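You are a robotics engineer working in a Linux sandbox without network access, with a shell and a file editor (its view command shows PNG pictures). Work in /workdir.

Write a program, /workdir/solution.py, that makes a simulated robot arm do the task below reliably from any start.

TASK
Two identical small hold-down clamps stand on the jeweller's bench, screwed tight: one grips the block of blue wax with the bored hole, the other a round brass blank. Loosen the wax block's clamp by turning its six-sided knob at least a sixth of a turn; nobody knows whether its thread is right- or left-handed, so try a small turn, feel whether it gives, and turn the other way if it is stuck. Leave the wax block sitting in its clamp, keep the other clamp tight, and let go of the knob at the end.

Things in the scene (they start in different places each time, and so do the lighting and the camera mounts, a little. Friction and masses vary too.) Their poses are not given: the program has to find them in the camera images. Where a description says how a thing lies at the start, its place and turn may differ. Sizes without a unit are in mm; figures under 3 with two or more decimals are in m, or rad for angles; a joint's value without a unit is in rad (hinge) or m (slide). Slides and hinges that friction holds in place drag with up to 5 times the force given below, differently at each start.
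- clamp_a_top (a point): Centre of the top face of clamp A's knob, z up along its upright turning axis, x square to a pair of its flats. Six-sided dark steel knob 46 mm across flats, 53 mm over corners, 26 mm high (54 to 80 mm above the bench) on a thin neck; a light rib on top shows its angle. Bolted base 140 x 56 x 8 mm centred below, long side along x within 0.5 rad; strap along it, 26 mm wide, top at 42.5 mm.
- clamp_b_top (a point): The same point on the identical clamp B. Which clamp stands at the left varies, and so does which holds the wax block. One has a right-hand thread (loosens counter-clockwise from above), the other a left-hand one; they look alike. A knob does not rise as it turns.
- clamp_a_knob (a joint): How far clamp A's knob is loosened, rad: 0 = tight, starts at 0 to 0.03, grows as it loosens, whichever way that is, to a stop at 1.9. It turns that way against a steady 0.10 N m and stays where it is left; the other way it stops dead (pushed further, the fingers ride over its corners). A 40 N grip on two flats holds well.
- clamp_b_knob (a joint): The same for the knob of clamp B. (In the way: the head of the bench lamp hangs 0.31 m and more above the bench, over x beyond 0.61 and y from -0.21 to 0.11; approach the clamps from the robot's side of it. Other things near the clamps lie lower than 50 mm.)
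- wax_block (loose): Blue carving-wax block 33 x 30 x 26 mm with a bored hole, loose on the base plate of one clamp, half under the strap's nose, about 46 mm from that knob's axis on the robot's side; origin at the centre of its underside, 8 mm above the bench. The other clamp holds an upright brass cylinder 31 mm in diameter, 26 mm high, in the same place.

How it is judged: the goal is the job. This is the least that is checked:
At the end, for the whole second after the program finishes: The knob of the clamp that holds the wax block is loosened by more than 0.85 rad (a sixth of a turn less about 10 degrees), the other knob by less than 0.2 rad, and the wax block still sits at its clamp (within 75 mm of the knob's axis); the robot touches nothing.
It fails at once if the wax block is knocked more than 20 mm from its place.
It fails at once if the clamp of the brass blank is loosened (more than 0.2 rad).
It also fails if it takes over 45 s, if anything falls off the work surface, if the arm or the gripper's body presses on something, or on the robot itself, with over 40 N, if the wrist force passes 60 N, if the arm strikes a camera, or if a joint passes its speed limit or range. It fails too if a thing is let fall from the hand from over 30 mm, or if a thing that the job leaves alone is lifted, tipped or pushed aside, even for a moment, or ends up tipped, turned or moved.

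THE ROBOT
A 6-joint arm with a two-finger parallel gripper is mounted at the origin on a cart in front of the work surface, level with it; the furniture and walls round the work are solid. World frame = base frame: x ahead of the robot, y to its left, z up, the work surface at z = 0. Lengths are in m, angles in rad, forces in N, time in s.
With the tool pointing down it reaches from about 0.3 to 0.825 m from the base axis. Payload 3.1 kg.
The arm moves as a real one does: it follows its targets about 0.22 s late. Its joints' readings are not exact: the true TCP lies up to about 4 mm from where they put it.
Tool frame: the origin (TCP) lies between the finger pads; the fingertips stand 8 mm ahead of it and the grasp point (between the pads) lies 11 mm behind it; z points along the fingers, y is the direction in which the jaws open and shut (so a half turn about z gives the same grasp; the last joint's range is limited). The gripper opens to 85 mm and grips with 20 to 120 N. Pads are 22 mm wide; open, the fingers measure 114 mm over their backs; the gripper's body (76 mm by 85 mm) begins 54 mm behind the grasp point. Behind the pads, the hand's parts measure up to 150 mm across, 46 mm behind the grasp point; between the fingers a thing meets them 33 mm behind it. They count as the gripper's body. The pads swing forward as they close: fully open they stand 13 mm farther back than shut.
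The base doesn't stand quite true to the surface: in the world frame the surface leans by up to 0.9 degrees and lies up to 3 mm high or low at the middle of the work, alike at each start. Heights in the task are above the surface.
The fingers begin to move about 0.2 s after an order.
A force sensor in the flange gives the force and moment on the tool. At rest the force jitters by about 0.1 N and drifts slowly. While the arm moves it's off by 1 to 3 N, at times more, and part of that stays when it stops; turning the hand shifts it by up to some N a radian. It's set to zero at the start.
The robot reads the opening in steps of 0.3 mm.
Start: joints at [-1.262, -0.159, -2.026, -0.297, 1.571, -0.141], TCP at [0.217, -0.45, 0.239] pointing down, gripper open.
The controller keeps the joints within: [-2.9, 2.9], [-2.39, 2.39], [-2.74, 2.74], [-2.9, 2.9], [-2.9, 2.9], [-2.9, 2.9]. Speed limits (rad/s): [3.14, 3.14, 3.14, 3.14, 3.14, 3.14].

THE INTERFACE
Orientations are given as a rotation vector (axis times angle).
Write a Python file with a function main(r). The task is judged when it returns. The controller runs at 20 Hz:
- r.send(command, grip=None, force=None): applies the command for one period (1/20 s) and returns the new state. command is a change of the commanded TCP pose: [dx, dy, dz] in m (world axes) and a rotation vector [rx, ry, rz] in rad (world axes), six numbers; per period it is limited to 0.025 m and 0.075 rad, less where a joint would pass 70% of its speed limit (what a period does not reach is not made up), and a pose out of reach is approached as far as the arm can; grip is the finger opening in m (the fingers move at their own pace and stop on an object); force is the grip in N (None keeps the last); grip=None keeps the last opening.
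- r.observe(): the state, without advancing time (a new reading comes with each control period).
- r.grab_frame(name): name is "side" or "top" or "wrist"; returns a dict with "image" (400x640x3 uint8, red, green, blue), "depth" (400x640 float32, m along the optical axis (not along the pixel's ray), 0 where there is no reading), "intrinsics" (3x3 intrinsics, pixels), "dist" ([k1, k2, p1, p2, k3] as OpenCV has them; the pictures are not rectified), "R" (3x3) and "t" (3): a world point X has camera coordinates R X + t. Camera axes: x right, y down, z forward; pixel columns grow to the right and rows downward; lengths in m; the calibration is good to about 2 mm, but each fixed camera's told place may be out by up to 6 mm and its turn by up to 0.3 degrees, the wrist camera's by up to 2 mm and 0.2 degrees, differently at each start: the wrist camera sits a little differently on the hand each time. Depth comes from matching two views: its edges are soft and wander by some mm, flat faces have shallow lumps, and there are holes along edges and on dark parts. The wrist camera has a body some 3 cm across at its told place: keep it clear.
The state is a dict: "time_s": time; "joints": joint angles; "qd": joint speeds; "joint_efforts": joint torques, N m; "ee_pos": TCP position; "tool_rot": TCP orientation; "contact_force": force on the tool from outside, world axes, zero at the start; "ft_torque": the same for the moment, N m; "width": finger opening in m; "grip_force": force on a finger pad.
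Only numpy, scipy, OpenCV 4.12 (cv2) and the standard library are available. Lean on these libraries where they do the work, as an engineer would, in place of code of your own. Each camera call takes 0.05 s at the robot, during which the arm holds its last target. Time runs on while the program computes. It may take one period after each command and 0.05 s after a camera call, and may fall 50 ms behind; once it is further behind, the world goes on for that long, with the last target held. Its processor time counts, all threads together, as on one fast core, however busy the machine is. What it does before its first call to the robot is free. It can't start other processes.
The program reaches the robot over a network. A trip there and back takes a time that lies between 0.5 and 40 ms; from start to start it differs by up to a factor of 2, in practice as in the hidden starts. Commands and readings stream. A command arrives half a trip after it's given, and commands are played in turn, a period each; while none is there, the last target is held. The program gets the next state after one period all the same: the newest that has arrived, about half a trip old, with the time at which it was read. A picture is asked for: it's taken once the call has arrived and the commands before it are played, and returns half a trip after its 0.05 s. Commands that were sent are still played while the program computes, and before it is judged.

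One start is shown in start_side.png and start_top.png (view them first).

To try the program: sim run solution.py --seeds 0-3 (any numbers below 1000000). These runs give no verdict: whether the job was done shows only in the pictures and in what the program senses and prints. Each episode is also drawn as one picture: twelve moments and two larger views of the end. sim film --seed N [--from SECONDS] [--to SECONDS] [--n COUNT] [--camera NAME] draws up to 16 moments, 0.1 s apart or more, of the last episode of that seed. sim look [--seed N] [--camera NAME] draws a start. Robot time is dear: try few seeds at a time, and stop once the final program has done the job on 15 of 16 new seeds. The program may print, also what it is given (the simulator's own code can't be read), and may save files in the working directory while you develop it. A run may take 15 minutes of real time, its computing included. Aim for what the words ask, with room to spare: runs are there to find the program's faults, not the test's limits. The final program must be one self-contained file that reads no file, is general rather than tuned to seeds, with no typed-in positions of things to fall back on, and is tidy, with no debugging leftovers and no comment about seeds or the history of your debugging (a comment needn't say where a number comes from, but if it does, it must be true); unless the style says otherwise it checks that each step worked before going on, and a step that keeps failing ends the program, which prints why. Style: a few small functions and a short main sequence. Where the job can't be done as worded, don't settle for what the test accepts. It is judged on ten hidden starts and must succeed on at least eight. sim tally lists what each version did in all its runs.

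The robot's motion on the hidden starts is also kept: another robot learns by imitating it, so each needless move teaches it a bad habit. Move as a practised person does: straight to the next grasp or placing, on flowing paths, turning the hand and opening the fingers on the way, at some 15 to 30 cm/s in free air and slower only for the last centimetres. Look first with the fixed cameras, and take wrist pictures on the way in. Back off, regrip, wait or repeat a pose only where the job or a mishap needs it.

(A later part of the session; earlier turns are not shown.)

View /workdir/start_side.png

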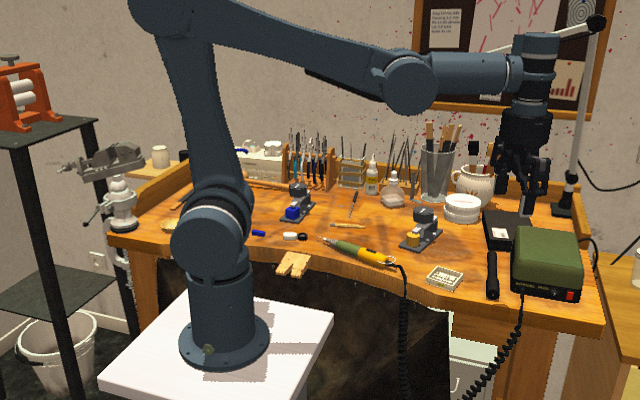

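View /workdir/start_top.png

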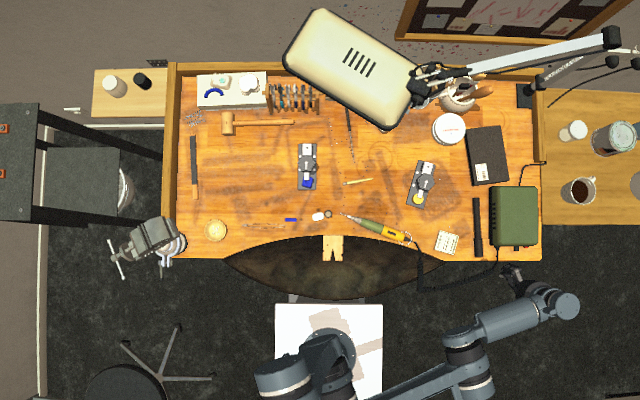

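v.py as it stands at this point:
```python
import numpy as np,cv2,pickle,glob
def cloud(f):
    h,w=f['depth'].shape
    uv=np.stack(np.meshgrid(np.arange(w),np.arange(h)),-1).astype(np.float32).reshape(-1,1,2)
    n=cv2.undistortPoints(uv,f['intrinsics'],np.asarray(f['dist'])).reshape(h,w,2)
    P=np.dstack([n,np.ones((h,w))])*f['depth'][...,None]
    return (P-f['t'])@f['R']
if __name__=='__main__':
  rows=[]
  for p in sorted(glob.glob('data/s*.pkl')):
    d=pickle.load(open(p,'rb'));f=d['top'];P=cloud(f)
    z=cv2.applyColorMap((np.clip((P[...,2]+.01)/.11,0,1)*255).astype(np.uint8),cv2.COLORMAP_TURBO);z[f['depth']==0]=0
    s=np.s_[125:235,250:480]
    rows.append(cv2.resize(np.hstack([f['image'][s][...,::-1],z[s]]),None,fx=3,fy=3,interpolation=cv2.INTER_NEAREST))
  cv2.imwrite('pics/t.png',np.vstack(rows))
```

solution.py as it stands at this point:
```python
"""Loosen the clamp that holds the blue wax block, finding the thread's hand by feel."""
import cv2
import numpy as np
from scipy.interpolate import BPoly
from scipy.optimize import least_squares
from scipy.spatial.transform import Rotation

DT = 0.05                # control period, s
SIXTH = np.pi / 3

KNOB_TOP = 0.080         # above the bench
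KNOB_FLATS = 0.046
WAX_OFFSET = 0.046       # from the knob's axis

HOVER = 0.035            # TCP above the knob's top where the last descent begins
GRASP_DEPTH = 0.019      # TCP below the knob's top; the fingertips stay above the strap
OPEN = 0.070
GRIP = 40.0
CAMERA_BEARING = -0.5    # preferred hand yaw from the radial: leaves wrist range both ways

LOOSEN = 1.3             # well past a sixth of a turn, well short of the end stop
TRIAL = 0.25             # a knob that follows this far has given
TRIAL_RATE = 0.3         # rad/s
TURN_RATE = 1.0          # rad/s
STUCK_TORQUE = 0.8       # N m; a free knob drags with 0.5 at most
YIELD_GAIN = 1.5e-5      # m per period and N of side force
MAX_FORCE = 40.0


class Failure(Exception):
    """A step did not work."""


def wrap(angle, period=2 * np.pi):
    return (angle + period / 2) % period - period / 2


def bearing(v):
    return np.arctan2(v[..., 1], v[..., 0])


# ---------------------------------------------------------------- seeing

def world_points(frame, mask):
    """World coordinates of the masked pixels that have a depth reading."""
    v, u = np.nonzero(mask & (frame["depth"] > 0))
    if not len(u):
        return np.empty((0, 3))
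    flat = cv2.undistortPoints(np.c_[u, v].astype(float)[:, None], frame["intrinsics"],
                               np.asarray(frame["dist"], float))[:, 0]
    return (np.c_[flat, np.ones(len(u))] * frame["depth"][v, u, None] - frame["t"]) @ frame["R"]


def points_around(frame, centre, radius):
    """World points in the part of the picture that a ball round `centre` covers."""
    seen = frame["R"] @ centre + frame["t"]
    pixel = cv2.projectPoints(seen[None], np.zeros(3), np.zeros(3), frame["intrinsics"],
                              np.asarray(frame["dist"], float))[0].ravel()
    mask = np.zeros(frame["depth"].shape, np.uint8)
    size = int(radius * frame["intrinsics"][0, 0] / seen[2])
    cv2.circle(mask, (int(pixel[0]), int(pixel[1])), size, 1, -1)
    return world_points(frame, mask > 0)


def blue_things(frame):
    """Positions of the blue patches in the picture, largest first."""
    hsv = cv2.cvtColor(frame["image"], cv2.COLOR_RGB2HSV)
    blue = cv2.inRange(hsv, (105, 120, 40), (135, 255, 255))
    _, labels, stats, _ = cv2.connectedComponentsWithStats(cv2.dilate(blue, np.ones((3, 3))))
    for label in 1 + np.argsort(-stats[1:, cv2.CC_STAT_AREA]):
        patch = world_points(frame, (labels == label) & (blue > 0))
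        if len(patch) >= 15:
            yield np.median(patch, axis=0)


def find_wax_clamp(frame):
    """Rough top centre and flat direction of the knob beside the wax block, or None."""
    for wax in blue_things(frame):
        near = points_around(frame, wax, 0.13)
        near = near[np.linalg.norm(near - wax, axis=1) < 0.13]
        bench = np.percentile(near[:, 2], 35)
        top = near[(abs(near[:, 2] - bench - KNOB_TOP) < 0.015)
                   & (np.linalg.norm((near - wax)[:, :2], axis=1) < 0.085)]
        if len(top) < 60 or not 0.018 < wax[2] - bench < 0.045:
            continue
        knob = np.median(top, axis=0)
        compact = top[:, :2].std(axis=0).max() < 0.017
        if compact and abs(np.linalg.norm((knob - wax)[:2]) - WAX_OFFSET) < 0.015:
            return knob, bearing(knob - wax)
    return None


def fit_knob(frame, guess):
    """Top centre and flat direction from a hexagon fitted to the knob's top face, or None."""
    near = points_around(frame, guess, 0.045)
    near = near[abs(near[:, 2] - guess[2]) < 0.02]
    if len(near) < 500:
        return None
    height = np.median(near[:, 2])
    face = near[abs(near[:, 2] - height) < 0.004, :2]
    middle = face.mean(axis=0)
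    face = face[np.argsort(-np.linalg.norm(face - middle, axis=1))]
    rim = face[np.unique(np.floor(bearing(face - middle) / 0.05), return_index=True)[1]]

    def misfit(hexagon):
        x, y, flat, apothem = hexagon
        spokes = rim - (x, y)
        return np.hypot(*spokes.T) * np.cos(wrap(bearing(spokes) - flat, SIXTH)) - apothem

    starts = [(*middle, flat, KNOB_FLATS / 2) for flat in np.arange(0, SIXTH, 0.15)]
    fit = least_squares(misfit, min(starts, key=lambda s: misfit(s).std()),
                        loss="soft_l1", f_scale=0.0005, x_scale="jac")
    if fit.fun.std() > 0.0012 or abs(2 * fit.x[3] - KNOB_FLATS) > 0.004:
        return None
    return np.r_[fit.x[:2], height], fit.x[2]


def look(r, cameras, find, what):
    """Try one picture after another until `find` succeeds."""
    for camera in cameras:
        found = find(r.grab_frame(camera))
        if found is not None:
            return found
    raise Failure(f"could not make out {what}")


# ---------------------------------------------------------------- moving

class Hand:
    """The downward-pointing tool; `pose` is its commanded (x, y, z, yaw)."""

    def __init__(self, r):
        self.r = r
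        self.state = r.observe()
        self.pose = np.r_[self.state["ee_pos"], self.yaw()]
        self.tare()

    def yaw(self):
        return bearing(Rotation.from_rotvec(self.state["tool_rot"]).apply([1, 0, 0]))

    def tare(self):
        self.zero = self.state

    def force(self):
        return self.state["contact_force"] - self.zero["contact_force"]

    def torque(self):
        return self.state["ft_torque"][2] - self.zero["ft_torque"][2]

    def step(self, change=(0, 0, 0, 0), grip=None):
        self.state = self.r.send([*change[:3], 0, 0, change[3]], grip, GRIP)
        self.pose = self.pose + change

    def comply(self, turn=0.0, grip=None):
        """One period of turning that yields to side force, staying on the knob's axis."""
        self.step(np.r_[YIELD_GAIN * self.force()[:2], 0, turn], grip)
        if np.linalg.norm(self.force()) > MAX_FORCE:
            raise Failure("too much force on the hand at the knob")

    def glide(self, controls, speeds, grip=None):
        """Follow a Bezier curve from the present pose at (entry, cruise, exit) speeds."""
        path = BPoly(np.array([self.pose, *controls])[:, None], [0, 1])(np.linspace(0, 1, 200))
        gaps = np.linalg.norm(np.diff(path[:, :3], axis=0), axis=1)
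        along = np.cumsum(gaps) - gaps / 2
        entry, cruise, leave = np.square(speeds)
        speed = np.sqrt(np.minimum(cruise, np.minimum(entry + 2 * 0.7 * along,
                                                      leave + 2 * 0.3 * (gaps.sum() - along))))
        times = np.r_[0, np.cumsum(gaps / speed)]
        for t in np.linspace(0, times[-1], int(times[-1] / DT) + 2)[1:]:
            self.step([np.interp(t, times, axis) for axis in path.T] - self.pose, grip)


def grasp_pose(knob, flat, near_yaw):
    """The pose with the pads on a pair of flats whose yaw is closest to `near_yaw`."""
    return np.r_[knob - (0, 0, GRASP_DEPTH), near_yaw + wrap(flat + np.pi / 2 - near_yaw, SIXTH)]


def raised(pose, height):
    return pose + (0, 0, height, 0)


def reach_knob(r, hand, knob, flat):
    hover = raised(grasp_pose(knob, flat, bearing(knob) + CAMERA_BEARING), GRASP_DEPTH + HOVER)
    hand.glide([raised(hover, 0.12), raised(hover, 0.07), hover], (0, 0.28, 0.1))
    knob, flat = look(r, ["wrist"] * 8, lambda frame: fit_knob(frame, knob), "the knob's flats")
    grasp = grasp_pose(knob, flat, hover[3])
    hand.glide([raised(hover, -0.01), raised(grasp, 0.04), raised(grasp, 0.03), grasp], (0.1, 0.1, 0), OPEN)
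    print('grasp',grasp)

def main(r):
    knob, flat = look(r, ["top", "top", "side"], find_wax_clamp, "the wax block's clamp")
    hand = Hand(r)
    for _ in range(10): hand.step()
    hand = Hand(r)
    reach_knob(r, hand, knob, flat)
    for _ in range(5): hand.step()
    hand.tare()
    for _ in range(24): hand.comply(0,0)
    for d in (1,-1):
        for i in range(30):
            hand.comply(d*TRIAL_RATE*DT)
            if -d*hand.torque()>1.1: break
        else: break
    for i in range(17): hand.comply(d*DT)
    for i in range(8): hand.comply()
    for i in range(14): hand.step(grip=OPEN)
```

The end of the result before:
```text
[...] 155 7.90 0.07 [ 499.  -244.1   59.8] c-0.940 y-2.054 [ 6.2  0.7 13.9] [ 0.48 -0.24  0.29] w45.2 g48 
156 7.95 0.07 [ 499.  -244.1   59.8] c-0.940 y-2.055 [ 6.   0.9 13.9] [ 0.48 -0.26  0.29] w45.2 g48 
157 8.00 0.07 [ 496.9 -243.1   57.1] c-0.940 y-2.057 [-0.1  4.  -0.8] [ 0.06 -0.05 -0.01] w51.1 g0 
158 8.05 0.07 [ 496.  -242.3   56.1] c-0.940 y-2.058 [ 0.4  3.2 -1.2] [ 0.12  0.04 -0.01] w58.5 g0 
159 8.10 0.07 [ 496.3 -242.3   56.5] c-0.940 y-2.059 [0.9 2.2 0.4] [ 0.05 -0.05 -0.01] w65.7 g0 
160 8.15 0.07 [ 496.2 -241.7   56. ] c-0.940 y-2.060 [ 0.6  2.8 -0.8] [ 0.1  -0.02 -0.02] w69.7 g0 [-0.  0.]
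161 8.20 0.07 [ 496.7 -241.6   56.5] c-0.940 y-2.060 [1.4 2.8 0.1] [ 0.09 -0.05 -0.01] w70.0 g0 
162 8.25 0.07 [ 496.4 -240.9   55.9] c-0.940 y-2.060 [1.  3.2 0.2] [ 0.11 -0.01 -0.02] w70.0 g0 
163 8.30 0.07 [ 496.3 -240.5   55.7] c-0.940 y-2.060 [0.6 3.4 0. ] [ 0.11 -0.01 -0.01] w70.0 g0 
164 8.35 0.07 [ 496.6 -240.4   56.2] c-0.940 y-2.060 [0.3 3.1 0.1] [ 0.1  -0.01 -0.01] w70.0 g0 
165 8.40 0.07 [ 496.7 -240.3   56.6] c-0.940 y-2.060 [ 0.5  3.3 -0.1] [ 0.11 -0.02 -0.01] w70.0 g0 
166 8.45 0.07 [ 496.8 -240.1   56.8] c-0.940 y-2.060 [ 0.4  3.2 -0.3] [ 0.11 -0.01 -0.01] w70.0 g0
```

```bash
cd /workdir; python3 - <<'E'
s=open('solution.py').read()
a=s.index('HOVER = ');b=s.index('class Failure')
s=s[:a]+'''START_TCP = (0.217, -0.450, 0.239)  # the arm's target at the start; its reading is some mm off
HOVER = 0.030            # TCP above the knob before the last descent; keeps the camera under the lamp
GRASP_DEPTH = 0.019      # TCP below the knob's top; the fingertips stay above the strap
LIFT = 0.065
HAND_YAW = -0.9          # from the radial: camera aside of the lamp, wrist range left both ways
OPEN = 0.070
GRIP = 40.0              # N
SPEED_UP, SLOW_DOWN = 0.7, 0.3  # m/s^2

LOOSEN = 1.3             # well past a sixth of a turn, well short of the end stop
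TRIAL = 0.12             # a knob that follows this far has given
TRIAL_RATE = 0.2         # rad/s
TURN_RATE = 1.0          # rad/s
STUCK_TORQUE = 0.8       # N m; a free knob drags with 0.5 at most
YIELD_GAIN = 2e-5        # m per period and N
MAX_FORCE = 45.0         # N


'''+s[b:]
a=s.index('# ---------------------------------------------------------------- moving')
s=s[:a]+'''# ---------------------------------------------------------------- moving

class Hand:
    """The downward-pointing tool; `pose` is its commanded (x, y, z, yaw)."""

    def __init__(self, r):
        self.r = r
        self.state = self.unloaded = r.observe()
        self.pose = np.r_[START_TCP, self.yaw()]
        if np.linalg.norm(self.state["ee_pos"] - START_TCP) > 0.01:
            raise Failure("the arm is not at its start pose")

    def yaw(self):
        return bearing(Rotation.from_rotvec(self.state["tool_rot"]).apply([1, 0, 0]))

    def force(self):
        return self.state["contact_force"] - self.unloaded["contact_force"]

    def torque(self):
        return self.state["ft_torque"][2] - self.unloaded["ft_torque"][2]

    def holds_flats(self):
        return self.state["grip_force"] > GRIP / 2 and abs(self.state["width"] - KNOB_FLATS) < 0.0025

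    def step(self, change=(0, 0, 0, 0), grip=None):
        self.state = self.r.send([*change[:3], 0, 0, change[3]], grip, GRIP)
        self.pose = self.pose + change
        if np.linalg.norm(self.force()) > MAX_FORCE:
            raise Failure("too much force on the hand")

    def comply(self, turn=0.0, grip=None):
        """One period of turning while yielding to force, so as to stay on the knob's axis."""
        self.step(np.r_[YIELD_GAIN * self.force(), turn], grip)

    def glide(self, controls, speeds, grip=None):
        """Follow a Bezier curve from the present pose at (entry, cruise, exit) speeds."""
        path = BPoly(np.array([self.pose, *controls])[:, None], [0, 1])(np.linspace(0, 1, 200))
        gaps = np.linalg.norm(np.diff(path[:, :3], axis=0), axis=1)
        along = np.cumsum(gaps) - gaps / 2
        entry, cruise, leave = np.square(speeds)
        ramps = np.minimum(entry + 2 * SPEED_UP * along, leave + 2 * SLOW_DOWN * (gaps.sum() - along))
        times = np.r_[0, np.cumsum(gaps / np.sqrt(np.minimum(cruise, ramps)))]
        for t in np.linspace(0, times[-1], int(times[-1] / DT) + 2)[1:]:
            self.step([np.interp(t, times, axis) for axis in path.T] - self.pose, grip)


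def grasp_pose(knob, flat, near_yaw):
    """The pose with the pads on a pair of flats whose yaw is closest to `near_yaw`."""
    return np.r_[knob - (0, 0, GRASP_DEPTH), near_yaw + wrap(flat + np.pi / 2 - near_yaw, SIXTH)]


def raised(pose, height):
    return pose + (0, 0, height, 0)


# ---------------------------------------------------------------- the job

def reach(r, hand, knob, flat):
    """Swing over the knob and down round it; return its pose as the wrist camera saw it."""
    hover = raised(grasp_pose(knob, flat, bearing(knob) + HAND_YAW), GRASP_DEPTH + HOVER)
    hand.glide([raised(hover, 0.03), raised(hover, 0.03), hover], (0, 0.28, 0.08))
    knob, flat = see_knob(r, knob)
    goal = grasp_pose(knob, flat, hover[3])
    hand.glide([raised(hover, -0.005), raised(goal, 0.04), raised(goal, 0.03), goal],
               (0.08, 0.1, 0), OPEN)
    return knob, flat


def grasp(hand):
    """Close on two flats and let the hand centre itself on the knob."""
    hand.unloaded = hand.state
    for _ in range(60):
        hand.comply(grip=0.0)
        if hand.holds_flats() and np.linalg.norm(hand.force()) < MAX_FORCE / 2:
            return
    raise Failure("the fingers did not settle on two flats of the knob")


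def gives(hand, start, way):
    """Try a slow, small turn (way +1: counter-clockwise); tell whether the knob follows."""
    for _ in range(60):
        hand.comply(way * TRIAL_RATE * DT)
        if -way * hand.torque() > STUCK_TORQUE or not hand.holds_flats():
            return False
        if way * wrap(hand.yaw() - start) > TRIAL:
            return True
    raise Failure("the wrist did not follow the trial turn")


def loosen(hand):
    """Turn the knob the way it gives; return the signed angle that the hand turned."""
    start, commanded_start = hand.yaw(), hand.pose[3]
    way = next((way for way in (1, -1) if gives(hand, start, way)), None)
    if way is None:
        raise Failure("the knob is stuck both ways")
    for _ in range(80):
        left = LOOSEN - way * (hand.pose[3] - commanded_start)
        hand.comply(way * min(left, TURN_RATE * DT))
        turned = wrap(hand.yaw() - start)
        if way * turned > LOOSEN - 0.06:
            return turned
        if -way * hand.torque() > 2 * STUCK_TORQUE or not hand.holds_flats():
            break
    raise Failure(f"the knob jammed or slipped after {abs(turned):.2f} rad")


def let_go(hand):
    """Open the fingers and lift them clear of the knob."""
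    for _ in range(30):
        hand.step(grip=OPEN)
        if hand.state["width"] > KNOB_FLATS + 0.004:
            hand.glide([raised(hand.pose, LIFT)], (0, 0.2, 0))
            return
    raise Failure("the fingers did not open")


def confirm(r, knob, flat, turned):
    """Check in a wrist picture that the knob's flats have turned with the hand."""
    seen = turned + wrap(see_knob(r, knob)[1] - flat - turned, SIXTH)
    if abs(seen - turned) > 0.15:
        raise Failure(f"the hand turned {turned:+.2f} rad, but the knob shows {seen:+.2f} rad")
    print(f"Loosened by {abs(seen):.2f} rad, {'counter-' if seen > 0 else ''}clockwise.")


def main(r):
    try:
        knob, flat = look(r, ["top", "top", "side"], find_wax_clamp, "the wax block's clamp")
        hand = Hand(r)
        knob, flat = reach(r, hand, knob, flat)
        grasp(hand)
        turned = loosen(hand)
        let_go(hand)
        confirm(r, knob, flat, turned)
    except Failure as failure:
        print(f"Stopped: {failure}.")
        for _ in range(12):
            r.send(np.zeros(6), OPEN)
'''
s=s.replace('''    raise Failure(f"could not make out {what}")
''','''    raise Failure(f"could not make out {what}")


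def see_knob(r, guess):
    return look(r, ["wrist"] * 10, lambda frame: fit_knob(frame, guess), "the knob's flats")
''')
s=s.replace('''STUCK_TORQUE or not hand.holds_flats():
            return False''','''STUCK_TORQUE:
            return False''')
open('solution.py','w').write(s)
E
cat > audit.py <<'E'
import pickle,sys,glob,os,numpy as np,cv2
from scipy.spatial.transform import Rotation as R
import solution as S
tiles=[]
def ortho(f,c):
    g=np.linspace(.075,-.075,220);X,Y=np.meshgrid(g,g,indexing='ij');P=np.stack([X+c[0],Y+c[1],X*0+c[2]],-1).reshape(-1,3)
    uv=cv2.projectPoints(P,cv2.Rodrigues(f['R'])[0],f['t'],f['intrinsics'],np.asarray(f['dist'],float))[0].reshape(220,220,2).astype(np.float32)
    return cv2.remap(f['image'][...,::-1].copy(),uv,None,1)
for p in sorted(glob.glob('data/l*.pkl'),key=os.path.getmtime):
    L,F=pickle.load(open(p,'rb'));k,_=S.find_wax_clamp(F[0][2]);W=[(i,f) for n,i,f in F if n=='wrist']
    f0=[f for i,f in W if i==W[0][0]][-1];f1=F[-2][2];k=S.fit_knob(f0,k)[0]
    st=[s for *_,s in L];cam=np.array([s['ee_pos']+R.from_rotvec(s['tool_rot']).apply([.08,-.017,-.134]) for s in st])
    d=np.linalg.norm(cam-np.clip(cam,[.61,-.21,.31],[2,.11,2]),axis=1).min()-.015
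    print(p,k.round(3),'pics',[i for i,_ in W],'Tz %.2f'%max(abs(s['ft_torque'][2]) for s in st),'j6 %.2f'%max(abs(s['joints'][5]) for s in st),'lamp %.3f'%d,'maxgap %.2f'%np.diff([s['time_s'] for s in st]).max(),'w',sorted({round(s['width']*1e3,1) for s in st if s['grip_force']>30}),'endF %.1f'%np.linalg.norm(st[-1]['contact_force']))
    tiles.append(np.hstack([ortho(f0,k),ortho(f1,k),np.zeros((220,8,3),np.uint8)]))
while len(tiles)%4: tiles.append(tiles[0]*0)
cv2.imwrite('pics/t.png',np.vstack([np.hstack(tiles[i:i+4]) for i in range(0,len(tiles),4)]))
E
rm data/l*.pkl; cat solution.py logwrap.py > dev.py; sim run dev.py --seeds 0,2,4,5; python3 audit.py
```

View /workdir/pics/t.png

```text
seed 0: ran (9.72 s)
  peaks (forces smoothed over 0.04 s; joint_speed as a share of its limit): {'wrist_N': 21.73, 'joint_speed': 0.32}
  printed:
    Loosened by 1.28 rad, counter-clockwise.
    data/l491545.pkl [('top', 0), ('wrist', 66), ('wrist', 66), ('wrist', 66), ('wrist', 153), ('endwrist', 153), ('endtop', 153)]
seed 2: ran (9.37 s)
  peaks (forces smoothed over 0.04 s; joint_speed as a share of its limit): {'wrist_N': 19.89, 'joint_speed': 0.32}
  printed:
    Loosened by 1.30 rad, clockwise.
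    data/l953437.pkl [('top', 0), ('wrist', 44), ('wrist', 147), ('wrist', 147), ('endwrist', 147), ('endtop', 147)]
seed 4: ran (9.01 s)
  peaks (forces smoothed over 0.04 s; joint_speed as a share of its limit): {'wrist_N': 12.25, 'joint_speed': 0.32}
  printed:
    Loosened by 1.29 rad, clockwise.
    data/l317004.pkl [('top', 0), ('wrist', 36), ('wrist', 140), ('wrist', 140), ('endwrist', 140), ('endtop', 140)]
seed 5: ran (8.22 s)
  peaks (forces smoothed over 0.04 s; joint_speed as a share of its limit): {'wrist_N': 13.72, 'joint_speed': 0.32}
  printed:
    Loosened by 1.27 rad, counter-clockwise.
    data/l875587.pkl [('top', 0), ('wrist', 37), ('wrist', 124), ('wrist', 124), ('endwrist', 124), ('endtop', 124)]
seed 0 drawn, picture: /workdir/pics/film_15_0.png
seed 2 drawn, picture: /workdir/pics/film_15_2.png
seed 4 drawn, picture: /workdir/pics/film_15_4.png
seed 5 drawn, picture: /workdir/pics/film_15_5.png
4 run
data/l875587.pkl [ 0.455 -0.175  0.075] pics [37, 124, 124] Tz 0.17 j6 1.04 lamp 0.089 maxgap 0.11 w [45.2] endF 3.2
data/l953437.pkl [ 0.527 -0.099  0.078] pics [44, 147, 147] Tz 2.48 j6 2.01 lamp 0.040 maxgap 0.11 w [45.2] endF 1.7
data/l491545.pkl [0.571 0.254 0.082] pics [66, 66, 66, 153] Tz 0.14 j6 1.18 lamp 0.017 maxgap 0.22 w [45.2] endF 6.8
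data/l317004.pkl [ 0.498 -0.244  0.075] pics [36, 140, 140] Tz 2.37 j6 1.60 lamp 0.103 maxgap 0.10 w [45.2] endF 2.6
```

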